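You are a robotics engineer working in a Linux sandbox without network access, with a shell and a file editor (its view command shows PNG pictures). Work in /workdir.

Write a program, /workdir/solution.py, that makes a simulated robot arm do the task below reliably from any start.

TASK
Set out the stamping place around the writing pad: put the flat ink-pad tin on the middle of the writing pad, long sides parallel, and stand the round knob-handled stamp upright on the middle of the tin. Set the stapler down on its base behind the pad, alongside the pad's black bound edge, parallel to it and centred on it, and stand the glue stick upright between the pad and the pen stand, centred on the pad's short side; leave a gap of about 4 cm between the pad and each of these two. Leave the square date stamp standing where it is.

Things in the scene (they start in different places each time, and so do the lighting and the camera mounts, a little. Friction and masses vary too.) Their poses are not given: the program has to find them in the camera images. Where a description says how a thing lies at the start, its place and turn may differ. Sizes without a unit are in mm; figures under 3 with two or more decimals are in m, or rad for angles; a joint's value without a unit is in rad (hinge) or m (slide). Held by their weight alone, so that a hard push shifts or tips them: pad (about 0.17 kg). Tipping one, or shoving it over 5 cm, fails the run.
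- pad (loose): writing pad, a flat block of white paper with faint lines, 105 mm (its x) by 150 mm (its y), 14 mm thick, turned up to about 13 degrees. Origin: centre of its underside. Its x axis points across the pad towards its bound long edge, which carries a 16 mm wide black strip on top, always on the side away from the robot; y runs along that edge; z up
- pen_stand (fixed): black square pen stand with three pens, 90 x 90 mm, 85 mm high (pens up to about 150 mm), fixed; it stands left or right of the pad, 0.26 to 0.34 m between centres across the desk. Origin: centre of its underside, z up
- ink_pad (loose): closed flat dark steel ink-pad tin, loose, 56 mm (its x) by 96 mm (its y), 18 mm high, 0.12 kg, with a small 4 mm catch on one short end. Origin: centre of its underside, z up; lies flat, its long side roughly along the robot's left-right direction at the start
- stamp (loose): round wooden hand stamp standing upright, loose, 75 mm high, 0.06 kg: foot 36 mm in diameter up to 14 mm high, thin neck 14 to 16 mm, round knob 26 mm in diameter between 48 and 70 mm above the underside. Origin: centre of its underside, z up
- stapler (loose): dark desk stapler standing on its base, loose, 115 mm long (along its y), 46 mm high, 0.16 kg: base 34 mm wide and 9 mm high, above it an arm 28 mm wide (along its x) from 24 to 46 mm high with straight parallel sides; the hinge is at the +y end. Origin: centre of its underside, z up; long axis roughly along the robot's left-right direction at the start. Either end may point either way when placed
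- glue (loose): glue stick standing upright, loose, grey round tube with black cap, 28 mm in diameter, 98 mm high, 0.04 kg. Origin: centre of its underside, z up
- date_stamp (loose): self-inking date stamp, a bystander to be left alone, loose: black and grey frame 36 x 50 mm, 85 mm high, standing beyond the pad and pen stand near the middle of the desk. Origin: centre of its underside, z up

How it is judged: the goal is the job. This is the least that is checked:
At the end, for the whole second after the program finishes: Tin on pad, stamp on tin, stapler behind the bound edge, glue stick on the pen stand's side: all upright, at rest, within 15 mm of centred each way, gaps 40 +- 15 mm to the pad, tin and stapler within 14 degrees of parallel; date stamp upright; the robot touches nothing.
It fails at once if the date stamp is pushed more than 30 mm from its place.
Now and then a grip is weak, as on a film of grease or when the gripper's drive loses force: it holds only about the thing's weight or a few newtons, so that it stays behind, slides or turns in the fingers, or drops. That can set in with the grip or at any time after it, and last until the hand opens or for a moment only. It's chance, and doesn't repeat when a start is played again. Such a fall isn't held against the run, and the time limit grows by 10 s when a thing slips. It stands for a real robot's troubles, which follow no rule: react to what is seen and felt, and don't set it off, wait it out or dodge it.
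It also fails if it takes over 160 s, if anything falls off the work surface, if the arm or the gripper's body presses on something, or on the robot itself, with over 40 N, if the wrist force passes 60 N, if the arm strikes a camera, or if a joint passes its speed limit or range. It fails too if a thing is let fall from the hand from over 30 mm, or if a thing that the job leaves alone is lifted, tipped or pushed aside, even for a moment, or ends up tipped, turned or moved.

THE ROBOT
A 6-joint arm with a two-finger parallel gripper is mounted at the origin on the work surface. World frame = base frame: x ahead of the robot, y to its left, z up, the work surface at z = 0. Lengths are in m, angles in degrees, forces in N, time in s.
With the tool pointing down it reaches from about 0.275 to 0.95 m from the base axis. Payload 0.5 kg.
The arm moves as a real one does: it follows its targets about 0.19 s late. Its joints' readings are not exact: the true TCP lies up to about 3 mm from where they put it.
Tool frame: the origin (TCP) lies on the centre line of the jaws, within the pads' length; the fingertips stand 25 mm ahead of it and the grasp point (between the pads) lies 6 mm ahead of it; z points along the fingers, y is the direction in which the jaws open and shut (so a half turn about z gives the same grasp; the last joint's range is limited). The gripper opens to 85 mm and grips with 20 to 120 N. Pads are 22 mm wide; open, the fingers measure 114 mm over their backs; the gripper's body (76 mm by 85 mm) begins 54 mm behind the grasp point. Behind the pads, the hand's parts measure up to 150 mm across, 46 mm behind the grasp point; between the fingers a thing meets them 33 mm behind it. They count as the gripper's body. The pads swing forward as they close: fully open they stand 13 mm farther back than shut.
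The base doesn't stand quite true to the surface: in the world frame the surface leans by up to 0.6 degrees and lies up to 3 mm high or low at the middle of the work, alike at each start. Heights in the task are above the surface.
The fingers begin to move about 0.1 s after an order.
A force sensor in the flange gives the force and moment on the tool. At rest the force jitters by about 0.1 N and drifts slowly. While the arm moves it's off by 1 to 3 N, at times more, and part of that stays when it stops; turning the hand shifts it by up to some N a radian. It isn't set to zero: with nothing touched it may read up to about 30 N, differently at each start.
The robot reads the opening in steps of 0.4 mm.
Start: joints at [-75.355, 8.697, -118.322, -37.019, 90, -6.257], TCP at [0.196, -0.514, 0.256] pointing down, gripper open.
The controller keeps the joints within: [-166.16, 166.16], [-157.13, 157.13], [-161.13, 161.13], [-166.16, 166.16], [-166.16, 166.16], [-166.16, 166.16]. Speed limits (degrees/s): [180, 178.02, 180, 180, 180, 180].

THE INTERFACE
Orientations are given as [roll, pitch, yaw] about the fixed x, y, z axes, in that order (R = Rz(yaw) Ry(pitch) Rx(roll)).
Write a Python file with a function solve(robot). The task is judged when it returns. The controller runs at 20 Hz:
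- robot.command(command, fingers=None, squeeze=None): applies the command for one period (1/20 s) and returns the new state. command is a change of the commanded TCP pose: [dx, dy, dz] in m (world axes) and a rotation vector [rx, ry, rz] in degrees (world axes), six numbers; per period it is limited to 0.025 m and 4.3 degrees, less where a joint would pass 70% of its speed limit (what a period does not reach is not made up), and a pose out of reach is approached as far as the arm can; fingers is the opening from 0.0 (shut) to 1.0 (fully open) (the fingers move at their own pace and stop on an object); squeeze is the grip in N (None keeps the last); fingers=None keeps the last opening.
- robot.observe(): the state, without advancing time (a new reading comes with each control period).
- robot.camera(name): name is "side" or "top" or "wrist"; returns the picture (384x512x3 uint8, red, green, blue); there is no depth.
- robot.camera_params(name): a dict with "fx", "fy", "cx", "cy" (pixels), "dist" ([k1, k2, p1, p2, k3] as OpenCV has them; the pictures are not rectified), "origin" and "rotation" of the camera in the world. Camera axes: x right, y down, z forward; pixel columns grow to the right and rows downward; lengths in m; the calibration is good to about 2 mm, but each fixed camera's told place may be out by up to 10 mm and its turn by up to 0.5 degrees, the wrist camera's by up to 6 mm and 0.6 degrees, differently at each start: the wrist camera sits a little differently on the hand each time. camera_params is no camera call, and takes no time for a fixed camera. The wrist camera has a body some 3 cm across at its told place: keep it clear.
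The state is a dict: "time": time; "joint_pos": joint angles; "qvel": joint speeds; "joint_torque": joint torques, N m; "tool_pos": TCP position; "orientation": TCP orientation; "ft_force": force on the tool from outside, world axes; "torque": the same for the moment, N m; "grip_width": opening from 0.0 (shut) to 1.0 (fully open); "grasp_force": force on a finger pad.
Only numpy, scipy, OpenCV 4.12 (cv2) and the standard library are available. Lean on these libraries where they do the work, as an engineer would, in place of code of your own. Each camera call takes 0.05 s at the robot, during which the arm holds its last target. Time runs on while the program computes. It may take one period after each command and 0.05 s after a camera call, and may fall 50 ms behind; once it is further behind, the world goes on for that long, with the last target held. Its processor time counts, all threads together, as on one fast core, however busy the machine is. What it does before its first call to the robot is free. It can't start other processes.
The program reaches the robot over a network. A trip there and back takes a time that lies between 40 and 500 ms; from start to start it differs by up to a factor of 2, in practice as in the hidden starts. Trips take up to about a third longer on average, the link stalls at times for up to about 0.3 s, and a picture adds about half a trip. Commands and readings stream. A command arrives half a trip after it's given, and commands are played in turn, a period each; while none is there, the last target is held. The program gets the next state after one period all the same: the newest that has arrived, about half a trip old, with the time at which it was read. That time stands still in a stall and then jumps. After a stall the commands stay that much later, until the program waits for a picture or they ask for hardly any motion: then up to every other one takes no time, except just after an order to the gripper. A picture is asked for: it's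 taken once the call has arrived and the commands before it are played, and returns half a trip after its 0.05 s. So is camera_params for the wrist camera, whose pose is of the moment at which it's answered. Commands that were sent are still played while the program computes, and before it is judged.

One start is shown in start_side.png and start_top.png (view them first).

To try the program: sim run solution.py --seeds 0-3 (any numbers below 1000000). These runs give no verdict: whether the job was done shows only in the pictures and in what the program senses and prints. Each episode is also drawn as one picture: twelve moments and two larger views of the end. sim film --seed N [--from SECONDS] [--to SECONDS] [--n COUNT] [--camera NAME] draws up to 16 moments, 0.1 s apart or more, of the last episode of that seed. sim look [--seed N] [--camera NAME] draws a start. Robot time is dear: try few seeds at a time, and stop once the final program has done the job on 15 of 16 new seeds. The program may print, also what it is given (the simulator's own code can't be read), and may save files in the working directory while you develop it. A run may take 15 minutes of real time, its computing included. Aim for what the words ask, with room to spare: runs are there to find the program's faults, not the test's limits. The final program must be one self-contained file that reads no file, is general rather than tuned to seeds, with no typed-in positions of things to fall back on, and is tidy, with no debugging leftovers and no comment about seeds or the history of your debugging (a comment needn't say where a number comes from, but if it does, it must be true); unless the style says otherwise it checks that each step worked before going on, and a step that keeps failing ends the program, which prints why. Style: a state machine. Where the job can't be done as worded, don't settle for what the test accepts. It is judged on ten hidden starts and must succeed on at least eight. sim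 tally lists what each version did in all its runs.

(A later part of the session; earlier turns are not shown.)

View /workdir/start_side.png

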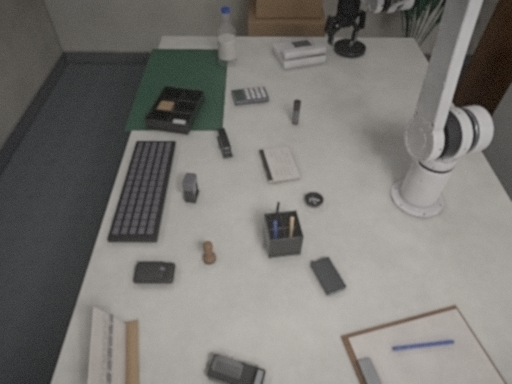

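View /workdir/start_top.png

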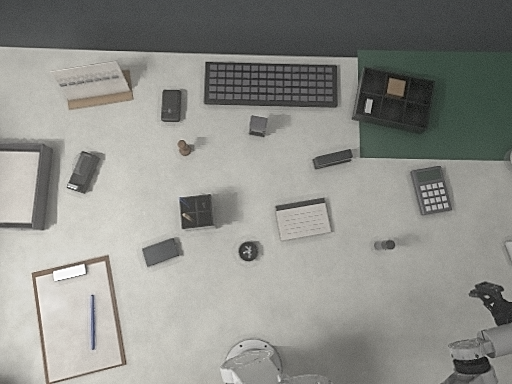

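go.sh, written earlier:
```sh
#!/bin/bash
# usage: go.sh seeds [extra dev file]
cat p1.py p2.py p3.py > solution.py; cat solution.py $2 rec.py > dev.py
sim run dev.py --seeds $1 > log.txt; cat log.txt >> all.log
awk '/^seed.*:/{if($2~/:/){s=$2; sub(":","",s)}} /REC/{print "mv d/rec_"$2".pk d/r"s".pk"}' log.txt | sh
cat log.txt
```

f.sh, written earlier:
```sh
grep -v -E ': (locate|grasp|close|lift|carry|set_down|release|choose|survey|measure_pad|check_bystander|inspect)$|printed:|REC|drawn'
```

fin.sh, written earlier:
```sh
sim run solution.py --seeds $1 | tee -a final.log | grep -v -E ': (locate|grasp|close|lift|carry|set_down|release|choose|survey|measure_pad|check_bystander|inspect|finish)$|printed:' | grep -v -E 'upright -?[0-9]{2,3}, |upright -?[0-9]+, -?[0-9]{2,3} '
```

```bash
cd /workdir && sed -n 1,560p solution.py
```

```bash
cd /workdir && sed -n 560,1100p solution.py
```

```bash
cd /workdir && cat t6.py t.py ed.py fin.sh go.sh f.sh; ls L | head -5; ls L | wc -l; sim tally | tail -30
```

```text
"""Set out the stamping place around the writing pad.

Things are found by fitting their known shapes to edges in the pictures: roughly in the fixed
cameras, then closely in the wrist camera, whose mount is calibrated on the pad. Heights are
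found by touch. A state machine (class Job) moves the things one by one, looks at each again
after setting it down, and fetches back whatever slips from the fingers.

Lengths are in m and angles in degrees, except that shapes are written in mm.
"""
from collections import Counter, deque
from dataclasses import dataclass, replace
from functools import lru_cache

import cv2
import numpy as np
from scipy import ndimage
from scipy.optimize import least_squares
from scipy.spatial.transform import Rotation

cv2.setNumThreads(1)


class Failure(Exception):
    """The job cannot go on; the message says why."""


# ---------------------------------------------------------------------------------------------
# Geometry and shapes
# ---------------------------------------------------------------------------------------------


def turn(axes, degrees):
    return Rotation.from_euler(axes, degrees, degrees=True).as_matrix()


def pose(position=(0, 0, 0), rotation=np.eye(3)):
    matrix = np.eye(4)
    matrix[:3, :3], matrix[:3, 3] = rotation, position
    return matrix


def transform(matrix, points):
    return np.asarray(points) @ matrix[:3, :3].T + matrix[:3, 3]


def wrap(degrees, period=360):
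    return (degrees + period / 2) % period - period / 2


def grid(*axes):
    return np.stack(np.meshgrid(*axes, indexing="ij"), -1).reshape(-1, len(axes))


def span(half, step):
    return np.linspace(-half, half, 2 * round(half / step) + 1)


def box(x, y, z):
    """Corners of a box given by its three ranges in mm; a single z makes it a flat face."""
    return grid(x, y, z) / 1000


def lathe(*rings):
    """Points on a round body given by (radius, height) rings in mm."""
    angles = np.linspace(0, 2 * np.pi, 24, endpoint=False)
    return np.vstack([np.c_[r * np.cos(angles), r * np.sin(angles), np.full_like(angles, z)]
                      for r, z in rings]) / 1000


def fill(part, step):
    """Points throughout a part whose two ends along z are rectangles."""
    counts = (np.ptp(part, axis=0) / step).astype(int) + 2
    unit = grid(*(np.linspace(0, 1, count) for count in counts[:2]), [0.0])
    ends = (part[np.isclose(part[:, 2], z)] for z in (part[:, 2].min(), part[:, 2].max()))
    low, high = (end.min(0) + unit * np.ptp(end, axis=0) for end in ends)
    return np.linspace(low, high, counts[2]).reshape(-1, 3)


# A shape is a list of convex parts, each with its tone.
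PAPER, GREY, DARK = 0, 1, 2
SHAPES = {
    "pad": [(box((-52.5, 52.5), (-75, 75), (14,)), PAPER),
            (box((36.5, 52.5), (-75, 75), (14,)), DARK)],
    "pen_stand": [(box((-45, 45), (-45, 45), (0, 85)), DARK)],
    "pens": [(box((-38, 38), (-38, 38), (0, 150)), DARK)],
    "date_stamp": [(box((-18, 18), (-25, 25), (0, 5)), DARK),
                   (box((-15.5, 15.5), (-23, 23), (5, 85)), DARK)],
    "tin": [(box((-28, 28), (-48, 48), (0, 18)), DARK)],
    "stapler": [(box((-17, 17), (-56.5, 56.5), (0, 9)), DARK),
                (box((-14, 14), (-53, 53), (24, 46)), DARK)],
    "stamp": [(lathe((18, 0), (18, 14)), DARK),
              (lathe((8, 14), (7, 48)), DARK),
              (lathe((8, 44), (13, 50), (13, 70), (9, 75)), DARK)],
    "glue": [(lathe((14, 0), (14, 66)), GREY),
             (lathe((14, 66), (14, 98)), DARK)],
}
# Seen steeply from close by, glossy sides mirror the desk and only the top face is dark.
CLOSE_SHAPES = {
    "tin": [(box((-28, 28), (-48, 48), (18,)), DARK)],
    "glue": [(lathe((14, 0), (14, 98)), GREY), (lathe((14, 98)), DARK)],
    "pen_stand": [(box((-45, 45), (-45, 45), (85,)), DARK)],
    "date_stamp": [(box((-17.5, 17.5), (-24.5, 24.5), (0, 5)), GREY),
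                   (box((-15.5, 15.5), (-23, 23), (5, 84)), GREY)],
}
ROUND = ("stamp", "glue")
PAD_HEIGHT, TIN_HEIGHT = 0.014, 0.018


def corners(name):
    return np.vstack([part for part, _ in SHAPES[name]])


def toppled(name, angle):
    """The pose of a round thing on its side, centred on the origin, its top towards +x."""
    rotation = turn("y", angle)
    points = corners(name) @ rotation.T
    return pose([-(points[:, 0].min() + points[:, 0].max()) / 2, 0, -points[:, 2].min()], rotation)


LYING = {"glue": toppled("glue", 90), "stamp": toppled("stamp", 95)}


@dataclass(frozen=True)
class Thing:
    """A thing resting at (x, y) on a level of height z, turned by yaw."""
    name: str
    x: float
    y: float
    z: float = 0.0
    yaw: float = 0.0
    lying: bool = False

    @property
    def xy(self):
        return np.array([self.x, self.y])

    @property
    def frame(self):
        return pose([self.x, self.y, self.z], turn("z", self.yaw))

    @property
    def pose(self):
        return self.frame @ LYING[self.name] if self.lying else self.frame

    @property
    def parts(self):
        return [transform(self.pose, part) for part, _ in SHAPES[self.name]]

    @property
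    def has_yaw(self):
        return self.lying or self.name not in ROUND

    def moved(self, dx=0.0, dy=0.0, dz=0.0, dyaw=0.0):
        return replace(self, x=self.x + dx, y=self.y + dy, z=self.z + dz, yaw=self.yaw + dyaw)

    def offset(self, other):
        """Where another thing is, in this one's axes."""
        return transform(np.linalg.inv(self.frame), other.frame[:3, 3])

    def distance(self, places):
        """How far (x, y) places are from the desk area that the thing covers."""
        points = transform(np.linalg.inv(self.frame), np.vstack(self.parts))[:, :2]
        local = (places - self.xy) @ self.frame[:2, :2]
        if not self.has_yaw:
            return np.maximum(np.linalg.norm(local, axis=-1) - points.max(), 0)
        outside = np.maximum(np.maximum(points.min(0) - local, local - points.max(0)), 0)
        return np.linalg.norm(outside, axis=-1)

    def gap(self, other):
        """The gap between this thing and another whose base is a box."""
        base = fill(SHAPES[other.name][0][0], 0.004)
        return self.distance(transform(other.pose, base)[:, :2]).min()


# ---------------------------------------------------------------------------------------------
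# Fitting shapes to pictures
# ---------------------------------------------------------------------------------------------


def sample(image, pixels):
    """Bilinear values of an image at an array of (column, row) positions."""
    rows = np.ascontiguousarray(pixels, np.float32).reshape(-1, pixels.shape[-2], 2)
    values = cv2.remap(image, rows, None, cv2.INTER_LINEAR, borderMode=cv2.BORDER_REPLICATE)
    return values.reshape(pixels.shape[:-1])


class View:
    """A rectified picture and its camera.

    `light` is about 1 on the desk and on the green mat and low on dark or wooden things;
    `wood` is high on wood; `valid` is 0 where the picture shows nothing of use.
    """

    def __init__(self, picture, params, close=False):
        self.close = close
        self.matrix = np.array([[params["fx"], 0, params["cx"]],
                                [0, params["fy"], params["cy"]], [0, 0, 1]])
        self.pose = pose(params["origin"], turn("xyz", params["rotation"]))
        rgb = cv2.undistort(picture, self.matrix, np.asarray(params["dist"])).astype(np.float32)
        some = rgb[::4, ::4].reshape(-1, 3)
        neutral = some[np.ptp(some, axis=1) <= 0.2 * some.mean(1)]
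        rgb /= np.maximum(np.percentile(neutral, 80, axis=0), 20).astype(np.float32)
        grey = rgb @ np.full(3, 1 / 3, np.float32)
        green = cv2.GaussianBlur(rgb[..., 1] - rgb[..., 0], (0, 0), 0.8)
        green = green - np.clip(green, -0.02, 0.035)
        self.light = cv2.GaussianBlur(np.clip(grey + 3.2 * green, 0.05, 1.2), (0, 0), 0.6)
        self.wood = np.clip(-green / (grey + 0.1) / (0.25 if close else 0.15), 0, 1)
        self.valid = np.zeros_like(grey)
        self.valid[6:-6, 6:-6] = 1

    def image(self, name):
        """The image in which the named thing stands out as dark."""
        if not self.close:
            return self.light
        if name == "stamp":
            return 1 - 0.8 * self.wood
        return np.where(self.wood > 0.7, np.float32(1), self.light)

    def project(self, points, mount=np.eye(4)):
        camera = self.pose @ mount
        rays = (points - camera[:3, 3]) @ (camera[:3, :3] @ self.matrix.T)
        return rays[..., :2] / np.maximum(rays[..., 2:], 0.01)

    def cover(self, parts, margin=0):
        """Mask of the pixels that convex parts cover, with a margin in pixels."""
        mask = np.zeros(self.light.shape, np.uint8)
        for part in parts:
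            hull = cv2.convexHull(np.rint(self.project(part)).astype(np.int32))
            cv2.fillConvexPoly(mask, hull, 1)
        return cv2.dilate(mask, np.ones((2 * margin + 1,) * 2, np.uint8)) > 0


def outline(thing, view, count):
    """A thing's outline, with that of a darker part against a lighter one.

    Returns about `count` points in the thing's own frame, their outward normals in the
    picture, and their tones.
    """
    shapes = {**SHAPES, **CLOSE_SHAPES} if view.close and not thing.lying else SHAPES
    where = thing.pose
    hulls = []
    for part, tone in shapes[thing.name]:
        pixels = view.project(transform(where, part))
        order = cv2.convexHull(pixels.astype(np.float32), returnPoints=False).ravel()
        sides = np.roll(pixels[order], -1, 0) - pixels[order]
        lengths = np.linalg.norm(sides, axis=1) + 1e-9
        normals = np.c_[sides[:, 1], -sides[:, 0]] / lengths[:, None]
        hulls.append((part[order], pixels[order], lengths, normals, tone))
    step = sum(lengths.sum() for _, _, lengths, _, _ in hulls) / count
    found = []
    for vertices, _, lengths, normals, tone in hulls:
        ends = np.cumsum(lengths)
        along = np.arange(step / 2, ends[-1], step)
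        side = np.searchsorted(ends, along)
        left = ((ends[side] - along) / lengths[side])[:, None]
        points = left * vertices[side] + (1 - left) * np.roll(vertices, -1, 0)[side]
        beside = view.project(transform(where, points)) + normals[side]
        shown = np.ones(len(points), bool)
        for other, pixels, _, outward, other_tone in hulls:
            if other is not vertices and other_tone >= tone:
                shown &= np.einsum("pvk,vk->pv", beside[:, None] - pixels, outward).max(1) > 1.1
        found.append((points[shown], normals[side][shown], np.full(shown.sum(), tone)))
    return tuple(map(np.concatenate, zip(*found)))


def match(thing, view, reach, swing):
    """The best fit of a thing within `reach` m and `swing` degrees, from coarse to fine.

    Returns the fit's support (1 if the whole outline lies on edges, 0 if none) and the fit.
    """
    image = view.image(thing.name)
    pixel = np.linalg.norm(view.pose[:3, 3] - thing.frame[:3, 3]) / view.matrix[0, 0]
    step = max(reach / 7, pixel)
    while True:
        points, normals, tones = outline(thing, view, 70)
        origin = thing.frame[:3, 3]
        arms = transform(thing.pose, points) - origin
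        yaw_step = np.degrees(step / np.linalg.norm(arms[:, :2], axis=1).max())
        yaws = span(swing, yaw_step) if thing.has_yaw else np.zeros(1)
        shifts = grid(span(reach, step), span(reach, step), [0.0])
        turned = np.stack([arms @ turn("z", yaw).T for yaw in yaws])
        pixels = view.project(turned[:, None] + (origin + shifts)[:, None])
        across = max(2.0 if view.close else 1.3, step / pixel) * normals
        inner, outer = sample(image, pixels - across), sample(image, pixels + across)
        contrast = (outer - inner) / np.maximum(outer, 0.4)
        contrast = np.where(tones == PAPER, np.abs(contrast), contrast)
        hits = np.tanh(contrast / np.array([0.12, 0.2, 0.35])[tones])
        worth = np.array([0.5, 0.4, 1.0])[tones]
        weights = sample(view.valid, pixels) * worth
        support = (hits * weights).sum(-1) / np.maximum(weights.sum(-1), 0.7 * worth.sum())
        i, j = np.unravel_index(support.argmax(), support.shape)
        thing = thing.moved(*shifts[j], yaws[i])
        if step <= 0.7 * pixel:
            return support[i, j], thing
        reach, swing, step = step, yaw_step, step / 2


def nearest_edges(thing, view, reach=3):
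    """Outline points, their normals, and the pixels of the edges found beside them."""
    points, normals, tones = outline(thing, view, 120)
    pixels = view.project(transform(thing.pose, points))
    offsets = span(reach, 0.25)
    profile = sample(view.image(thing.name), pixels[:, None] + offsets[:, None] * normals[:, None])
    slope = 4 * ndimage.gaussian_filter1d(profile, 2, order=1)
    slope = np.where(tones[:, None] == PAPER, np.abs(slope), slope)
    best = (slope * np.exp(-0.5 * (offsets / reach) ** 2)).argmax(1)
    keep = (slope[np.arange(len(best)), best] > 0.025) & (sample(view.valid, pixels) > 0.99)
    return points[keep], normals[keep], (pixels + offsets[best, None] * normals)[keep]


def refine(thing, sightings, height_spread=0.0, free_mount=False):
    """Least-squares fit of a thing's pose to (view, match) pairs, and of the camera's mount.

    Returns the thing, the correction of the camera's pose, and the median error in pixels.
    """
    spread = np.r_[0.02, 0.02, height_spread, 10 * thing.has_yaw,
                   free_mount * np.repeat([0.004, 0.4], 3)]
    edges = [(view, *nearest_edges(seen, view)) for view, seen in sightings]

    def unpack(scaled):
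        values = scaled * spread
        return thing.moved(*values[:4]), pose(values[4:7], turn("xyz", values[7:]))

    def residuals(scaled):
        moved, mount = unpack(scaled)
        errors = [((view.project(transform(moved.pose, points), mount) - pixels) * normals).sum(1)
                  for view, points, normals, pixels in edges]
        return np.concatenate(errors + [scaled])

    result = least_squares(residuals, np.zeros(len(spread)), loss="soft_l1", f_scale=0.7)
    return *unpack(result.x), np.median(np.abs(result.fun))


# ---------------------------------------------------------------------------------------------
# Searching the desk with the fixed cameras
# ---------------------------------------------------------------------------------------------

CELL = 0.003
MAP_ORIGIN = np.array([0.12, -0.66])
MAP_SIZE = (240, 440)
PLACES = (MAP_ORIGIN + CELL * grid(*map(range, MAP_SIZE))).reshape(*MAP_SIZE, 2)
NEAREST, FARTHEST = 0.28, 0.85
REACHABLE = np.digitize(np.linalg.norm(PLACES, axis=2), (NEAREST, FARTHEST)) == 1


def plan_view(view, image, height):
    """An image laid on the desk map at the given height."""
    to_world = np.array([[0, CELL, MAP_ORIGIN[0]], [CELL, 0, MAP_ORIGIN[1]],
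                         [0, 0, height], [0, 0, 1]])
    warp = view.matrix @ np.linalg.inv(view.pose)[:3] @ to_world
    return cv2.warpPerspective(image, warp, MAP_SIZE[::-1], borderMode=cv2.BORDER_REPLICATE,
                               flags=cv2.INTER_LINEAR | cv2.WARP_INVERSE_MAP)


def darkness(view):
    """0 on the desk and 1 on dark things, whatever the local lighting."""
    small = cv2.resize(view.light, None, fx=0.125, fy=0.125, interpolation=cv2.INTER_AREA)
    level = ndimage.percentile_filter(small, 70, size=11)
    level = cv2.resize(np.maximum(level, 0.6), view.light.shape[::-1])
    return np.clip((0.85 - view.light / level) / 0.3, 0, 1)


def blobs(name, lying, view, image, allowed, swing):
    """The places where `image` looks most like the thing's dark parts, as (score, thing)."""
    model = Thing(name, 0, 0, lying=lying)
    parts = [part for part, (_, tone) in zip(model.parts, SHAPES[name]) if tone == DARK or lying]
    plan = plan_view(view, image, max(part[:, 2].mean() for part in parts))
    size = int(np.linalg.norm(np.vstack(parts)[:, :2], axis=1).max() / CELL) + 5
    yaws = span(swing, 10) if model.has_yaw else [0.0]
    scores = []
    for yaw in yaws:
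        blob = np.zeros((2 * size + 1,) * 2, np.uint8)
        for part in parts:
            cells = (part @ turn("z", yaw).T)[:, 1::-1] / CELL + size
            cv2.fillConvexPoly(blob, cv2.convexHull(np.rint(cells).astype(np.int32)), 1)
        ring = cv2.dilate(blob, np.ones((7, 7), np.uint8)) - blob
        scores.append(cv2.filter2D(plan, -1, np.float32(blob / blob.sum() - ring / ring.sum())))
    best, best_yaw = np.max(scores, 0) * allowed, np.argmax(scores, 0)
    peaks = np.argwhere((best == ndimage.maximum_filter(best, 11)) & (best > 0.1))
    peaks = sorted(map(tuple, peaks), key=lambda cell: -best[cell])[:20]
    return [(best[cell], Thing(name, *PLACES[cell], 0.0, yaws[best_yaw[cell]], lying))
            for cell in peaks]


def detect(name, top, side, dark, allowed, swing, postures=(False,)):
    """Candidates for a thing, the best first. `dark` shows what is not yet accounted for."""
    image = top.wood * (dark > 0) if name == "stamp" else dark
    ranked = []
    for lying in postures:
        rough = []
        for likeness, thing in blobs(name, lying, top, image, allowed, swing):
            support, thing = match(thing, top, 0.009, 5)
            crowding = image[top.cover(thing.parts, 7) & ~top.cover(thing.parts, 2)].mean()
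            rough.append((likeness + 2 * support - 2 * crowding, thing))
        for score, thing in sorted(rough, key=lambda entry: -entry[0])[:4]:
            ranked.append((score + match(thing, side, 0.02, 0)[0], thing))
    return [thing for _, thing in sorted(ranked, key=lambda entry: -entry[0])]


def find_all(top, side):
    """Candidates for every thing at the start, and the darkness left over: the clutter."""
    found = {}
    dark = darkness(top)
    for name, swing in (("pad", 20), ("stamp", 0), ("pen_stand", 40), ("stapler", 50),
                        ("tin", 50), ("date_stamp", 90), ("glue", 0)):
        allowed = REACHABLE
        if name == "pen_stand":
            offset = np.abs(PLACES - found["pad"][0].xy)
            allowed = (np.abs(offset[..., 1] - 0.30) < 0.07) & (offset[..., 0] < 0.15)
        elif name == "date_stamp":
            allowed = (PLACES[..., 0] > found["pad"][0].x) & (np.abs(PLACES[..., 1]) < 0.15)
        found[name] = detect(name, top, side, dark, allowed, swing)
        if not found[name]:
            raise Failure(f"no {name} is seen on the desk")
        dark[top.cover(found[name][0].parts, 2)] = 0
    return found, dark


# ---------------------------------------------------------------------------------------------
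# The hand and the room it needs. A hand pose is (x, y, z, yaw, pitch) of the grasp point.
# ---------------------------------------------------------------------------------------------

FULL_OPENING = 0.085
GRASP_AHEAD = 0.006
CLUTTER_HEIGHT = 0.045
AMPLE_ROOM = 0.04
HEMMED_IN, RULED_OUT = 200, 1000    # costs of a hand pose


def hand_frame(hand):
    return pose(hand[:3], turn("xyz", [180, hand[4], hand[3]]))


def hand_pose(frame):
    _, pitch, yaw = Rotation.from_matrix(frame[:3, :3]).as_euler("xyz", degrees=True)
    return np.r_[frame[:3, 3], yaw, pitch]


def raised(hand, height):
    return np.r_[hand[:2], height, hand[3:]]


def awkwardness(hand):
    """A cost for hand poses that bring the last joint or the arm's reach near their limits."""
    flange = transform(hand_frame(hand), [0, 0, -0.25])
    twist = abs(hand[3] - np.degrees(np.arctan2(flange[1], flange[0]))) + abs(hand[4]) / 2
    radius = np.linalg.norm(flange[:2])
    cramped = max(0.38 - radius, radius - 0.8, 0) * abs(hand[4]) * 10
    return cramped + 0.05 * max(twist - 120, 0) + RULED_OUT * (twist > 145)


def tip_depth(opening, pitch=0.0):
    """How far the fingertips reach below the grasp point; they swing back as they open."""
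    ahead = 0.019 - 0.013 * (opening / FULL_OPENING) ** 2.6
    return ahead * np.cos(np.radians(pitch)) + 0.011 * abs(np.sin(np.radians(pitch)))


def finger_parts(opening):
    """Convex parts of the two fingers in the hand's frame."""
    inner, tip = 500 * opening, 1000 * tip_depth(opening)
    outer = 63 + 12 * opening / FULL_OPENING
    pad = box((-11, 11), (inner, inner + 14.5), (tip - 38, tip))
    link = np.vstack([box((-14, 14), (inner, inner + 17), (tip - 38,)),
                      box((-20, 20), (10, outer), (-46,))])
    knuckle = box((-20, 20), (10, outer), (-70, -46))
    return [part * [1, side, 1] for part in (pad, link, knuckle) for side in (1, -1)]


@lru_cache
def hand_points(opening):
    body = box((-38, 38), (-43, 43), (-220, -54))
    camera = box((55, 95), (-15, 25), (-145, -105))
    return np.vstack([fill(body, 0.02), fill(camera, 0.02)]
                     + [fill(part, 0.01) for part in finger_parts(opening)])


@lru_cache(maxsize=32)
def column(thing):
    """A thing as an obstacle: the map of the distance from it, and its height."""
    return thing.distance(PLACES), np.vstack(thing.parts)[:, 2].max()


def map_cells(points):
    cells = np.rint((points[..., :2] - MAP_ORIGIN) / CELL).astype(int)
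    return tuple(np.moveaxis(np.clip(cells, 0, np.array(MAP_SIZE) - 1), -1, 0))


class Room:
    """The obstacles on the desk, each taken as a column."""

    def __init__(self, things, clutter_distance):
        self.columns = [(clutter_distance, CLUTTER_HEIGHT)] + [column(thing) for thing in things]

    def gaps(self, points, level):
        """The least distance of the points from each obstacle that rises above a level."""
        cells = map_cells(points)
        return np.array([np.hypot(distance[cells], np.maximum(points[:, 2] - height, 0)).min()
                         for distance, height in self.columns if height > level + 0.005])

    def tightness(self, points, level):
        """A cost that grows as the points come near obstacles."""
        gaps = self.gaps(points, level)
        near = 30 * np.maximum(1 - gaps / AMPLE_ROOM, 0) ** 2
        return near.sum() + HEMMED_IN * (gaps[1:] < 0.003).sum()

    def open_space(self, near):
        """A place with free desk all around it, handy for the arm and close to another."""
        free = np.min([distance for distance, _ in self.columns], axis=0)
        off_reach = np.abs(np.linalg.norm(PLACES, axis=2) - 0.5)
        cost = (np.linalg.norm(PLACES - near, axis=2) + 10 * np.maximum(0.1 - free, 0)
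                + 10 * np.maximum(off_reach - 0.12, 0) + 10 * np.maximum(0.3 - PLACES[..., 0], 0))
        return PLACES.reshape(-1, 2)[cost.argmin()]

    def route(self, start, end, tiers):
        """A low, short way between two hand poses, over or around what is in between.

        `tiers` describe hand and load as discs: (radius, depth below the grasp point).
        """
        needed = np.full(MAP_SIZE, max(depth for _, depth in tiers))
        for distance, height in self.columns:
            for radius, depth in tiers:
                needed = np.where(distance < radius, np.maximum(needed, height + depth), needed)
        middle = (start[:2] + end[:2]) / 2
        bends = np.vstack([middle, PLACES[::10, ::10][REACHABLE[::10, ::10]]]) - middle
        share = np.linspace(0, 1, 80)[:, None]
        ways = start[:2] + share * (end - start)[:2] + 4 * share * (1 - share) * bends[:, None]
        steps = np.linalg.norm(np.gradient(ways, axis=1), axis=2) + 1e-6
        heights = needed[map_cells(ways)]
        extra = heights - needed.min()
        radii = np.linalg.norm(ways, axis=2)
        beyond = np.maximum(np.maximum(NEAREST + 0.03 - radii, radii - FARTHEST), 0)
        best = ((steps * (1 + 40 * extra)).sum(1) + 4 * extra.max(1) + 20 * beyond.sum(1)).argmin()
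        along = np.cumsum(steps[best])
        ramp = (heights[best] - 0.7 * np.abs(along[:, None] - along)).max(1)
        return np.c_[ways[best], ramp, start[3:] + share * (end - start)[3:]]


# ---------------------------------------------------------------------------------------------
# Moving the arm
# ---------------------------------------------------------------------------------------------

PERIOD = 0.05
SQUEEZE = 30
CRUISE_HEIGHT = 0.195


class Arm:
    """Streams smooth motions and keeps track of the commanded hand pose."""

    def __init__(self, robot):
        self.robot = robot
        self.state = robot.observe()
        self.fresh = True
        self.target = hand_pose(self.frame)
        self.mount = np.eye(4)

    @property
    def frame(self):
        """The hand's frame as the joints read it."""
        tool = pose(self.state["tool_pos"], turn("xyz", self.state["orientation"]))
```

```text
        tool = pose(self.state["tool_pos"], turn("xyz", self.state["orientation"]))
        return tool @ pose([0, 0, GRASP_AHEAD])

    @property
    def error(self):
        error = hand_pose(self.frame) - self.target
        return np.r_[error[:3], wrap(error[3:])]

    @property
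    def opening(self):
        return self.state["grip_width"] * FULL_OPENING

    def step(self, hand=None, opening=None):
        """One control period towards a hand pose."""
        hand = self.target if hand is None else np.array(hand, float)
        old, new = (hand_frame(h) @ pose([0, 0, -GRASP_AHEAD]) for h in (self.target, hand))
        spin = Rotation.from_matrix(new[:3, :3] @ old[:3, :3].T).as_rotvec(degrees=True)
        before = self.state["time"]
        self.state = self.robot.command(
            np.r_[new[:3, 3] - old[:3, 3], spin], squeeze=SQUEEZE,
            fingers=None if opening is None else opening / FULL_OPENING)
        self.fresh = self.state["time"] > before
        self.target = hand

    def settle(self):
        """Wait until the arm has come to rest."""
        for count in range(60):
            self.step()
            arrived = np.linalg.norm(self.error[:3]) < 0.0015 or count > 20
            if self.fresh and arrived and np.abs(self.state["qvel"]).max() < 1.0:
                return

    def stream(self, way, speed, guarded=False, halt=None):
        """Send a smooth motion through hand poses; returns False if it was cut short.

        It is cut short when `halt()` says so or, if `guarded`, when the hand bumps into
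        something; it then draws back to where it was just before.
        """
        way = np.vstack([self.target, way])
        legs = np.diff(way, axis=0)
        durations = np.maximum.reduce([np.linalg.norm(legs[:, :3], axis=1) / speed,
                                       np.abs(legs[:, 3]) / 70, np.abs(legs[:, 4]) / 35])
        times = np.r_[0, np.cumsum(durations + 1e-6)]
        ticks = np.arange(-4, times[-1] / PERIOD + 5) * PERIOD
        path = np.column_stack([np.interp(ticks, times, values) for values in way.T])
        recent = deque(maxlen=8)
        for hand in ndimage.uniform_filter1d(path, 7, axis=0, mode="nearest")[1:]:
            self.step(hand)
            recent.append((self.state["ft_force"], self.target + self.error))
            if guarded and np.linalg.norm(recent[-1][0] - recent[0][0]) > 10:
                while np.abs(self.target - recent[0][1]).max() > 1e-6:
                    limit = np.array([0.012, 0.012, 0.012, 3, 2])
                    self.step(self.target + np.clip(recent[0][1] - self.target, -limit, limit))
                return False
            if halt and halt():
                return False
        return True

    def move(self, way, speed=0.32, guarded=False, halt=None):
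        """As `stream`, then come to rest and make up for what the controller left out."""
        completed = self.stream(way, speed, guarded, halt)
        for retries in range(3):
            self.settle()
            error, wanted = self.error, self.target
            if np.linalg.norm(error[:3]) < 0.004 and np.abs(error[3:]).max() < 1.5:
                return completed
            if retries < 2:
                self.target = wanted + error
                completed = completed and self.stream([wanted], 0.05, guarded=True)
        raise Failure("the arm does not reach its target")

    def travel(self, hand):
        """Go to a hand pose at or above cruising height, rising first if need be."""
        if self.target[2] < CRUISE_HEIGHT - 0.002:
            self.stream([raised(self.target, CRUISE_HEIGHT)], 0.25)
        share = np.linspace(0, 1, 20)[:, None]
        way = self.target + share * (hand - self.target)
        radii = np.linalg.norm(way[:-1, :2], axis=1, keepdims=True)
        way[:-1, :2] *= np.maximum((NEAREST + 0.02) / radii, 1)
        self.move(way)

    def fingers(self, opening):
        """Open or close the fingers and wait until they stand still."""
        widths = []
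        for _ in range(60):
            self.step(opening=opening)
            if self.fresh:
                widths.append(self.opening)
            if abs(self.opening - opening) < 0.002:
                return
            if len(widths) > 6 and np.ptp(widths[-4:]) < 0.0005:
                if abs(widths[-1] - widths[0]) > 0.002 or len(widths) > 20:
                    return

    def touch_down(self, expected, beyond=0.008):
        """Lower the hand until it feels something; returns that height, or None.

        It slows down near the height at which contact is expected and gives up below it. The
        target never runs far ahead of the hand, which bounds the force however late news is.
        """
        forces = []
        while len(forces) < 4:
            self.step()
            if self.fresh:
                forces.append(self.state["ft_force"][2])
        lowest, sag, idle = expected - beyond, self.error[2], 0
        while idle < (10 if self.target[2] <= lowest else 40):
            speed = 0.013 if self.target[2] > expected + 0.007 else 0.005
            leash = self.frame[2, 3] - sag - 0.4 * speed
            height = min(max(self.target[2] - speed * PERIOD, leash, lowest), self.target[2])
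            idle = idle + 1 if height == self.target[2] else 0
            self.step(raised(self.target, height))
            if self.state["ft_force"][2] - np.mean(forces) > 3:
                touched = self.frame[2, 3]
                for _ in range(6):
                    self.step(raised(self.target, touched))
                return touched
        if self.target[2] > lowest:
            raise Failure("the arm does not follow on the way down")
        return None

    def look(self):
        """A picture from the wrist camera, with the fingers masked out."""
        view = View(self.robot.camera("wrist"), self.robot.camera_params("wrist"), close=True)
        view.pose = view.pose @ self.mount
        fingers = [transform(self.frame, part) for part in finger_parts(self.opening)]
        view.valid[view.cover(fingers, 10)] = 0
        return view


# ---------------------------------------------------------------------------------------------
# Choosing grips
# ---------------------------------------------------------------------------------------------


@dataclass(frozen=True)
class Grip:
    height: float   # of the grasp point above the upright thing's underside
    width: float    # of the thing between the pads
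    opening: float  # of the fingers on the way in and out


TIP_GAP = 0.004     # between fingertips and desk in a grip that reaches down to it
GRIPS = {"tin": Grip(tip_depth(0.056) + TIP_GAP, 0.056, 0.078),
         "stapler": Grip(0.040, 0.028, 0.050),
         "stamp": Grip(0.060, 0.026, 0.052),
         "glue": Grip(0.078, 0.028, 0.052)}


@dataclass(frozen=True, eq=False)
class Plan:
    cost: float
    pick: np.ndarray
    place: np.ndarray
    result: Thing


def picks(thing, goal):
    """Hand poses that take hold of a thing, as (cost, pose).

    A toppled thing that is to be stood up is taken with the hand leaning 45 degrees towards
    its top, so that a quarter turn about the jaws' axis rights it.
    """
    grip = GRIPS[thing.name]
    if thing.lying:
        spot = transform(thing.pose, [0, 0, grip.height - 0.015 * goal.lying])[:2]
        pitch = 0 if goal.lying else 45
        height = thing.z + tip_depth(grip.width, pitch) + TIP_GAP
        camera_up = np.r_[spot, height, wrap(thing.yaw + 180), -pitch]
        camera_down = np.r_[spot, height, wrap(thing.yaw), pitch]
        return [(0, camera_up), (pitch / 4, camera_down)]
    if not thing.has_yaw:
        return [(0, np.r_[thing.xy, thing.z + grip.height, yaw, 0]) for yaw in span(165, 15)]
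    return [(600 * abs(off), np.r_[transform(thing.frame, [0, off, grip.height]),
                                   wrap(thing.yaw + quarter), 0])
            for off in (0, -0.02, 0.02) for quarter in (90, -90)]


def plan_transfer(thing, goal, room, hand_now):
    """The roomiest and handiest pair of hand poses that takes a thing to its goal."""
    points = hand_points(GRIPS[thing.name].opening)
    known = {}

    def cost_of(hand, level):
        key = tuple(hand.round(4))
        if key not in known:
            known[key] = (awkwardness(hand)
                          + room.tightness(transform(hand_frame(hand), points), level))
        return known[key]

    spins = (0, 180) if goal.has_yaw else np.arange(0, 360, 15) - goal.yaw
    results = [goal.moved(dyaw=spin) for spin in spins]
    carries = [result.pose @ np.linalg.inv(thing.pose) for result in results]
    occupied = RULED_OUT * (room.gaps(np.vstack(goal.parts), goal.z)[1:] < 0.002).sum()
    plans = []
    for cost, pick in picks(thing, goal):
        cost += occupied + cost_of(pick, thing.z) + abs(pick[3] - hand_now[3]) / 70
        cost += np.linalg.norm(pick[:2] - hand_now[:2]) / 0.3
        for carry, result in zip(carries, results):
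            place = hand_pose(carry @ hand_frame(pick))
            plans.append(Plan(cost + cost_of(place, goal.z) + abs(place[3] - pick[3]) / 35,
                              pick, place, result))
    return min(plans, key=lambda plan: plan.cost)


# ---------------------------------------------------------------------------------------------
# The job
# ---------------------------------------------------------------------------------------------

GAP = 0.04              # asked for between the pad and the stapler or the glue stick
BYSTANDER_GAP = 0.008   # wanted between stapler and date stamp; with under half, the job stops
CARRY_GAP = 0.03        # between a carried thing and whatever is under it
LEAST_SUPPORT = {"pad": 0.5, "pen_stand": 0.5, "date_stamp": 0.5, "tin": 0.55, "stapler": 0.55,
                 "stamp": 0.38, "glue": 0.4}    # of a fit that is believed
MOST_TRIES = 6


@lru_cache
def clear_of(stapler, bystander):
    """The stapler's pose, shifted and turned as little as keeps it off the date stamp.

    It is shifted by at most 10 mm across and 8 mm along, and turned by at most 6 degrees;
    neither end moves more than about 13 mm across.
    """
    if stapler.gap(bystander) >= BYSTANDER_GAP:
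        return stapler
    options = []
    for across, along, skew in grid(span(0.010, 0.002), span(0.008, 0.002), span(6, 3)):
        if abs(across) + 0.001 * abs(skew) < 0.0135:
            spot = stapler.moved(*stapler.frame[:2, :2] @ [across, along], dyaw=skew)
            change = np.linalg.norm([across, 1.3 * along, 0.0012 * skew])
            options.append((change + 5 * max(BYSTANDER_GAP - spot.gap(bystander), 0), spot))
    return min(options, key=lambda option: option[0])[1]


class Job:
    """The state machine. Each state is a method that returns the next state.

    survey -> measure_pad -> check_bystander -> choose -> locate -> grasp -> close -> lift
    -> carry -> set_down -> release -> locate -> choose ... -> inspect -> finish.
    `locate` judges where a thing is, after a slip as well; if it is not there, `search` and
    `identify` find it.
    """

    def __init__(self, robot):
        self.robot = robot
        self.arm = Arm(robot)
        self.park = self.arm.target
        self.things = {}            # where each thing is believed to be
        self.candidates = {}        # where else it may be
        self.placed = set()
        self.inspected = False      # whether all has been looked over since the last grasp
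        self.tries = Counter()
        self.top_shift = np.zeros(2)
        self.first_look = self.clutter_distance = None
        self.name = "pad"           # the thing being dealt with
        self.plan = self.gripped_view = None

    def run(self):
        state = self.survey
        while state:
            self.say(state.__name__)
            state = state()

    def say(self, text):
        print(f"{self.arm.state['time']:6.1f} s  {self.name}: {text}")

    def count_try(self, what):
        self.tries[self.name, what] += 1
        if self.tries[self.name, what] > MOST_TRIES:
            raise Failure(f"{self.name}: '{what}' did not succeed in {MOST_TRIES} tries")

    # What is known and wanted

    def asked(self, name):
        """Where the task wants a thing."""
        pad = self.things["pad"]
        if name == "stamp":
            return Thing(name, *self.things["tin"].xy, pad.z + PAD_HEIGHT + TIN_HEIGHT)
        side = np.sign(self.things["pen_stand"].y - pad.y)
        offset = {"tin": (0, 0, PAD_HEIGHT), "stapler": (0.0525 + GAP + 0.017, 0, 0),
                  "glue": (0, side * (0.075 + GAP + 0.014), 0)}[name]
        return Thing(name, *transform(pad.frame, offset), pad.yaw)

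    def goal(self, name):
        """Where the thing is to be put: as asked, unless the date stamp is in the way."""
        asked = self.asked(name)
        return clear_of(asked, self.things["date_stamp"]) if name == "stapler" else asked

    def in_place(self, thing, slack):
        goal, asked = self.goal(thing.name), self.asked(thing.name)
        return (not thing.lying and np.abs(goal.offset(thing)).max() < slack
                and np.abs(asked.offset(thing)).max() < 0.013
                and (not goal.has_yaw or abs(wrap(thing.yaw - goal.yaw, 180)) < 5))

    def resting(self, thing):
        """The thing at the height of what is under its middle: desk, pad or tin."""
        level = self.things["pad"].z
        for name, height in (("pad", PAD_HEIGHT), ("tin", TIN_HEIGHT)):
            if name != thing.name and self.things[name].distance(thing.xy) == 0:
                level += height
        return replace(thing, z=level)

    def room(self, name):
        others = [thing for thing in self.things.values() if thing.name != name]
        pens = replace(self.things["pen_stand"], name="pens")
        return Room(others + [pens], self.clutter_distance)

    def plan_for(self, name):
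        """The next transfer: to the goal, or first into the open if it lies hemmed in."""
        thing, room = self.things[name], self.room(name)
        plan = plan_transfer(thing, self.goal(name), room, self.arm.target)
        if thing.lying and plan.cost > HEMMED_IN / 2:
            x, y = room.open_space(thing.xy)
            across = np.degrees(np.arctan2(y, x)) + 90
            spot = Thing(name, x, y, self.things["pad"].z, across, lying=True)
            return plan_transfer(thing, spot, room, self.arm.target)
        return plan

    def fixed_views(self):
        top, side = (View(self.robot.camera(name), self.robot.camera_params(name))
                     for name in ("top", "side"))
        top.pose[:2, 3] += self.top_shift
        return top, side

    def look_from_above(self, spot, aside=0.0):
        """A wrist picture of a spot, taken `aside` m to the far side or (negative) near side."""
        arm = self.arm
        jaws = hand_frame(arm.target)[:2, 1]
        spot = spot + np.copysign(1, jaws @ spot) * aside * jaws
        spot = spot * max((NEAREST + 0.01) / np.linalg.norm(spot), 1)
        hands = [np.r_[spot, CRUISE_HEIGHT, arm.target[3] + more, 0] for more in (0, 60, -60)]
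        hand = min(hands, key=lambda hand: awkwardness(hand) >= RULED_OUT)
        if not np.allclose(hand, arm.target, atol=0.021):
            arm.travel(hand)
        return arm.look()

    def holding(self):
        return abs(self.arm.opening - GRIPS[self.name].width) < 0.006

    def grip_is_weak(self):
        return self.arm.state["grasp_force"] < 0.8 * SQUEEZE

    # States

    def survey(self):
        """Find everything roughly while the arm is still out of the way."""
        top, side = self.fixed_views()
        self.candidates, dark = find_all(top, side)
        self.things = {name: found[0] for name, found in self.candidates.items()}
        self.first_look = top, dict(self.things)
        clutter = ndimage.binary_opening(plan_view(top, dark, 0.02) > 0.9, iterations=2)
        self.clutter_distance = ndimage.distance_transform_edt(~clutter) * CELL
        return self.measure_pad

    def measure_pad(self):
        """See the pad from three sides and touch it; this calibrates the cameras too."""
        self.count_try("measure")
        arm, rough = self.arm, self.things["pad"]
        pad, sightings = rough, []
        for yaw, height in ((-75, 0.24), (0, CRUISE_HEIGHT), (75, CRUISE_HEIGHT)):
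            arm.travel(np.r_[pad.xy, height, yaw, 0])
            view = arm.look()
            support, pad = match(pad, view, 0.03, 6)
            if support < LEAST_SUPPORT["pad"]:
                return self.survey_again
            sightings.append((view, pad))
        pad, _, error = refine(pad, sightings, 0.004, free_mount=True)
        if error > 1:
            return self.survey_again
        contact = pad.z + PAD_HEIGHT + tip_depth(0)
        arm.step(opening=0)
        arm.move([np.r_[pad.xy, contact + 0.011, arm.target[3:]]])
        touched = arm.touch_down(contact, 0.012)
        arm.stream([raised(arm.target, CRUISE_HEIGHT)], 0.32)
        if touched is None:
            return self.survey_again
        pad, arm.mount, _ = refine(pad.moved(dz=touched - contact), sightings, free_mount=True)
        self.top_shift = shift = pad.xy - rough.xy
        self.clutter_distance = ndimage.shift(self.clutter_distance, shift / CELL, order=0,
                                              mode="nearest")
        self.candidates = {name: [thing.moved(*shift, pad.z) for thing in found]
                           for name, found in self.candidates.items()}
        self.things = {name: found[0] for name, found in self.candidates.items()} | {"pad": pad}
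        return self.check_bystander

    def survey_again(self):
        self.arm.step(opening=FULL_OPENING)
        self.arm.travel(self.park)
        return self.survey

    def check_bystander(self):
        """Measure the date stamp closely if the stapler is to stand near it."""
        self.name = "date_stamp"
        bystander, asked = self.things[self.name], self.asked("stapler")
        if asked.gap(bystander) > AMPLE_ROOM:
            return self.choose
        self.count_try("measure")
        self.arm.step(opening=FULL_OPENING)
        sightings = []
        for aside in (0.1, 0):
            self.arm.travel(np.r_[bystander.xy - [aside, 0], CRUISE_HEIGHT, self.arm.target[3:]])
            view = self.arm.look()
            support, seen = match(bystander, view, 0.025, 30)
            if support > LEAST_SUPPORT[self.name]:
                sightings.append((view, seen))
        if sightings:
            self.things[self.name] = refine(sightings[0][1], sightings)[0]
        elif asked.gap(bystander) < AMPLE_ROOM / 2:
            return self.check_bystander
        goal = self.goal("stapler")
        if goal != asked:
            across, along, _ = 1000 * asked.offset(goal)
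            self.say(f"NOT AS WORDED: it is in the stapler's way; the stapler will have a gap of "
                     f"{1000 * GAP + across:.0f} mm, be {abs(along):.0f} mm off centre and "
                     f"{abs(goal.yaw - asked.yaw):.0f} degrees off parallel")
        return self.choose

    def choose(self):
        """Take on the thing that has the most room to be moved."""
        ready = [name for name in GRIPS if name not in self.placed
                 and (name != "stamp" or "tin" in self.placed)]
        if not ready:
            return self.finish if self.inspected else self.inspect
        plans = {name: self.plan_for(name) for name in ready}
        self.name = min(ready, key=lambda name: plans[name].cost)
        self.arm.step(opening=GRIPS[self.name].opening)
        self.arm.travel(np.r_[self.things[self.name].xy, CRUISE_HEIGHT,
                              plans[self.name].pick[3], 0])
        return self.locate

    def locate(self):
        """Look at the thing from above and decide what it needs."""
        name, guess = self.name, self.resting(self.things[self.name])
        for aside in (0, 0.1, -0.1):    # steel glares from some angles
            view = self.look_from_above(guess.xy, aside)
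            support, seen = match(guess, view, 0.032 if aside else 0.024, 24)
            if support >= LEAST_SUPPORT[name]:
                break
        else:
            self.say(f"not seen here (support {support:.2f})")
            self.candidates[name] = self.candidates[name][1:3]
            if not self.candidates[name]:
                return self.search
            self.things[name] = self.candidates[name][0]
            return self.locate
        seen = refine(seen, [(view, seen)])[0]
        self.things[name], self.candidates[name] = seen, []
        if np.linalg.norm(seen.xy - guess.xy) > 0.02:
            self.count_try("centre the view")
            return self.locate
        off = 1000 * (seen.xy - self.goal(name).xy)
        self.say(f"{'lying' if seen.lying else 'upright'} {off[0]:.0f}, {off[1]:.0f} mm "
                 f"from its goal (support {support:.2f})")
        if self.in_place(seen, 0.006):
            self.placed.add(name)
            return self.choose
        stand = self.things["pen_stand"]
        if stand.distance(seen.xy) < 0.12:
            support, stand = match(stand, view, 0.02, 8)
            if support > LEAST_SUPPORT["pen_stand"]:
                self.things["pen_stand"] = stand
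        return self.grasp

    def search(self):
        """Clear the fixed cameras' view and look for a lost thing, standing or toppled."""
        self.count_try("search")
        name = self.name
        self.arm.travel(self.park)
        top, side = self.fixed_views()
        first_top, first_things = self.first_look
        dark = np.clip((first_top.light - top.light - 0.08) / 0.15, 0, 1)
        vacated = first_top.cover([p for n in GRIPS for p in first_things[n].parts], 2)
        dark[vacated] = darkness(top)[vacated]
        for other in self.things.values():
            if other.name in GRIPS and other.name != name and name != "stamp":
                dark[top.cover(other.parts, 2)] = 0
        postures = (False, True) if name in ROUND else (False,)
        self.candidates[name] = detect(name, top, side, dark, REACHABLE, 180, postures)
        if not self.candidates[name]:
            return self.search
        self.things[name] = self.candidates[name][0]
        return self.identify if name in ROUND else self.locate

    def identify(self):
        """Tell whether a round thing stands or lies: only the true pose fits two viewpoints."""
        name, candidates = self.name, self.candidates[self.name]
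        spot = candidates[0].xy
        near = [self.resting(t) for t in candidates if np.linalg.norm(t.xy - spot) < 0.08]
        self.candidates[name] = [t for t in candidates if np.linalg.norm(t.xy - spot) >= 0.08]
        self.arm.step(opening=FULL_OPENING)
        aside = self.look_from_above(spot, 0.1)
        above = self.look_from_above(spot)
        self.arm.step(opening=GRIPS[name].opening)
        fits = []
        for guess in near + [thing.moved(dyaw=180) for thing in near if thing.lying]:
            support, seen = match(guess, above, 0.024, 16)
            fits.append((min(support, match(seen, aside, 0.004, 3)[0]), seen))
        support, seen = max(fits, key=lambda fit: fit[0])
        if support < LEAST_SUPPORT[name]:
            self.say(f"not seen here (support {support:.2f})")
            return self.identify if self.candidates[name] else self.search
        self.things[name], self.candidates[name] = seen, []
        return self.locate

    def grasp(self):
        """Bring the open fingers down around the thing."""
        self.count_try("grasp")
        self.inspected = False
        arm, thing, grip = self.arm, self.things[self.name], GRIPS[self.name]
        if self.name == "tin" and thing.distance(self.things["stamp"].xy) == 0:
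            raise Failure("the tin is out of place with the stamp on it")
        if (self.name == "stapler"
                and self.goal("stapler").gap(self.things["date_stamp"]) < BYSTANDER_GAP / 2):
            raise Failure("the date stamp stands where the stapler is to go")
        self.plan = self.plan_for(self.name)
        if self.plan.cost >= RULED_OUT:
            raise Failure(f"{self.name}: its place is taken or cannot be reached")
        pick = self.plan.pick
        if not np.allclose(pick[3:], arm.target[3:], atol=10):
            arm.travel(raised(pick, CRUISE_HEIGHT))
        arm.stream([raised(pick, CRUISE_HEIGHT), raised(pick, pick[2] + 0.06)], 0.25)
        contact = thing.z + tip_depth(grip.opening, pick[4])
        reaches_desk = self.name == "tin" or thing.lying
        by_pad = 0 < self.things["pad"].distance(pick[:2]) < grip.opening / 2 + 0.02
        ledge = PAD_HEIGHT if by_pad else 0
        first = raised(pick, contact + ledge + 0.008) if reaches_desk else pick
        if not arm.move([first], 0.06, guarded=True):
            self.say("bumped into something on the way down")
            return self.release
        if reaches_desk:
            touched = arm.touch_down(contact + ledge, ledge + 0.008)
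            if touched is None:
                self.say("the desk is not felt")
                return self.release
            arm.move([raised(pick, pick[2] + touched - contact)], 0.06)
        self.plan = replace(self.plan, pick=arm.target)
        return self.close

    def close(self):
        """Close the fingers and feel that they hold the thing firmly."""
```

```text
from show import *
import solution as S
ref=pickle.load(open('d/s3.pk','rb'))
def params(c,im):
    # recover the camera's turn from the static clutter (dev only)
    sift=cv2.SIFT_create(contrastThreshold=0.02); g=lambda a:cv2.resize(cv2.cvtColor(a,cv2.COLOR_RGB2GRAY),None,fx=2,fy=2)
    k1,d1=sift.detectAndCompute(g(ref[c][0]),None);k2,d2=sift.detectAndCompute(g(im),None)
    m=[a for a,b in cv2.BFMatcher().knnMatch(d1,d2,k=2) if a.distance<.75*b.distance]
    v=View(*ref[c]); p=ref[c][1]
    a=np.array([k1[x.queryIdx].pt for x in m])/2; b=np.array([k2[x.trainIdx].pt for x in m])/2
    r=np.c_[cv2.undistortPoints(a[:,None],v.matrix,p['dist'])[:,0],np.ones(len(a))]@v.pose[:3,:3].T
    P=v.pose[:3,3]+r*((0.015-v.pose[2,3])/r[:,2])[:,None]
    ok=(P[:,0]<.93)&(P[:,0]>-.1)&(abs(P[:,1])<.8)
    W=np.linalg.inv(v.pose)
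    ok&=np.linalg.norm(a-b,axis=1)<45
    inl=cv2.findHomography(a[ok],b[ok],cv2.RANSAC,2.5)[1].ravel()>0
    rv,tv=cv2.solvePnPRefineLM(P[ok][inl],b[ok][inl],v.matrix,p['dist'],cv2.Rodrigues(W[:3,:3])[0],W[:3,3].copy()[:,None])
    T=np.linalg.inv(pose(tv.ravel(),cv2.Rodrigues(rv)[0]))
    return dict(p,origin=T[:3,3],rotation=Rotation.from_matrix(T[:3,:3]).as_euler('xyz',degrees=True))
def one(i):
    d={}
    for c in ('top','side'):
        im=cv2.imread(f'L/{c}_{i}.png')[:,:,::-1].copy(); d[c]=(im,params(c,im))
    T=View(*d['top']);Sd=View(*d['side'])
    if np.linalg.norm(T.pose[:3,3]-ref['top'][1]['origin'])>.12 or np.linalg.norm(Sd.pose[:3,3]-ref['side'][1]['origin'])>.12: print(i,'BAD POSE',T.pose[:3,3],Sd.pose[:3,3])
    try: f,dark=find_all(T,Sd)
    except Failure as e: print(i,e); return d['top'][0][80:300,50:470].copy()
    im=cv2.undistort(d['top'][0],T.matrix,d['top'][1]['dist'])
    for (n,c),col in zip(f.items(),[(255,0,0),(0,255,0),(0,0,255),(255,255,0),(0,255,255),(255,0,255),(255,128,0)]): draw(im,c[0],T,col)
    im=im[80:300,50:470].copy(); cv2.putText(im,str(i),(4,14),0,0.5,(0,0,255),1)
    j=Job.__new__(Job); j.things={n:c[0] for n,c in f.items()}
    cl=ndimage.binary_opening(plan_view(T, dark, 0.02) > 0.9, iterations=2); j.clutter_distance=ndimage.distance_transform_edt(~cl)*CELL
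    out=[]
    for n in GRIPS:
        g=j.goal(n) if n!='stamp' else Thing('stamp',*j.things['pad'].xy,0.032)
        r=j.room(n);p=plan_transfer(j.things[n],g,r,np.array([.5,0,.2,75,0]))
        gp=lambda h,l:r.gaps(transform(hand_frame(h),hand_points(GRIPS[n].opening)),l)
        a,b=gp(p.pick,0),gp(p.place,g.z)
        if min(a.min(),b.min())<0.008 or p.cost>100: out.append(f'{n} {p.cost:.0f} c{a[0]*1e3:.0f} {a[1:].min()*1e3:.0f}/{b[0]*1e3:.0f} {b[1:].min()*1e3:.0f}')
    gap=j.asked('stapler').gap(j.things['date_stamp'])
    if out or gap<0.015: print(i,' | '.join(out),'date gap %.0f -> %.0f'%(1e3*gap,1e3*j.goal('stapler').gap(j.things['date_stamp'])),flush=True)
    return im
if __name__=='__main__':
    from multiprocessing import Pool
    I=Pool(4).map(one,range(100,172))
    mont(I[:36],5);mont(I[36:],5,'m2.png')
from show import *
import time
I=[]
for i in range(16):
    d=pickle.load(open(f'd/s{i}.pk','rb'))
    T=View(*d['top']);S=View(*d['side'])
    f,dark=find_all(T,S)
    im=cv2.undistort(d['top'][0],T.matrix,d['top'][1]['dist'])
    im[dark>0.9,0]=120
    for (n,c),col in zip(f.items(),[(255,0,0),(0,255,0),(0,0,255),(255,255,0),(0,255,255),(255,0,255),(255,128,0)]): draw(im,c[0],T,col)
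    I.append(im[70:310,30:490])
    j=Job.__new__(Job); j.things={n:c[0] for n,c in f.items()}
    cl=ndimage.binary_opening(plan_view(T, dark, 0.02) > 0.9, iterations=2); j.clutter_distance=ndimage.distance_transform_edt(~cl)*CELL
    out=[]
    for n in GRIPS:
        t=time.time()
        g=j.goal(n) if n!='stamp' else Thing('stamp',*j.things['pad'].xy,0.032)
        r=j.room(n);p=plan_transfer(j.things[n],g,r,np.array([.5,0,.2,75,0]))
        gp=lambda h,l:r.gaps(transform(hand_frame(h),hand_points(GRIPS[n].opening)),l)
        a,b=gp(p.pick,0),gp(p.place,g.z)
        out.append(f'{n} {p.cost:.0f} y{p.pick[3]:.0f}/{p.place[3]:.0f} c{a[0]*1e3:.0f} {a[1:].min()*1e3:.0f}/{b.min()*1e3:.0f}')
    print(i,' | '.join(out),'date gap %.0f'%(1e3*j.goal('stapler').gap(j.things['date_stamp'])))
mont(I,4)
class Ed:
    def __init__(s): s.s=open('solution.py').read()
    def rep(s,a,b):
        assert a in s.s,a
        s.s=s.s.replace(a,b)
    def between(s,a,b,new):
        i=s.s.index(a); j=s.s.index(b,i); s.s=s.s[:i]+new+s.s[j:]
    def save(s): open('solution.py','w').write(s.s)
sim run solution.py --seeds $1 | tee -a final.log | grep -v -E ': (locate|grasp|close|lift|carry|set_down|release|choose|survey|measure_pad|check_bystander|inspect|finish)$|printed:' | grep -v -E 'upright -?[0-9]{2,3}, |upright -?[0-9]+, -?[0-9]{2,3} '
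#!/bin/bash
# usage: go.sh seeds [extra dev file]
cat solution.py $2 rec.py > dev.py
sim run dev.py --seeds $1 > log.txt; cat log.txt >> all.log
awk '/^seed.*:/{if($2~/:/){s=$2; sub(":","",s)}} /REC/{print "mv d/rec_"$2".pk d/r"s".pk"}' log.txt | sh
cat log.txt
grep -v -E ': (locate|grasp|close|lift|carry|set_down|release|choose|survey|measure_pad|check_bystander|inspect)$|printed:|REC|drawn'
side_100.png
side_1008.png
side_101.png
side_102.png
side_103.png
146
versions 1-4: 34 runs
version 5, dev.py: 1 runs, on seeds 0; peak wrist force 64 N, highest fall 0 mm, largest shift of a thing to be left alone 0 mm
version 6, dev.py: 6 runs, on seeds 0-5; peak wrist force 63 N, highest fall 12 mm, largest shift of a thing to be left alone 23 mm
version 7, dev.py: 2 runs, on seeds 0,10; peak wrist force 19 N, highest fall 6 mm, largest shift of a thing to be left alone 11 mm
version 8, dev.py: 2 runs, on seeds 0,8; peak wrist force 21 N, highest fall 0 mm, largest shift of a thing to be left alone 0 mm
version 9, dev.py: 1 runs, on seeds 3; peak wrist force 14 N, highest fall 14 mm, largest shift of a thing to be left alone 0 mm
version 10, dev.py: 1 runs, on seeds 3; peak wrist force 10 N, highest fall 15 mm, largest shift of a thing to be left alone 0 mm
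version 11, dev.py: 1 runs, on seeds 3; peak wrist force 22 N, highest fall 16 mm, largest shift of a thing to be left alone 0 mm
version 12, dev.py: 2 runs, on seeds 4-5; peak wrist force 13 N, highest fall 0 mm, largest shift of a thing to be left alone 0 mm
version 13, dev.py: 2 runs, on seeds 3,13; peak wrist force 14 N, highest fall 0 mm, largest shift of a thing to be left alone 0 mm
version 14, dev.py: 2 runs, on seeds 3,13; peak wrist force 33 N, highest fall 0 mm, largest shift of a thing to be left alone 0 mm
version 15, dev.py: 4 runs, on seeds 116,132-133,169; peak wrist force 32 N, highest fall 0 mm, largest shift of a thing to be left alone 0 mm
version 16, solution.py as it stands: 16 runs, on seeds 1000-1015; peak wrist force 30 N, highest fall 0 mm, largest shift of a thing to be left alone 4 mm
```

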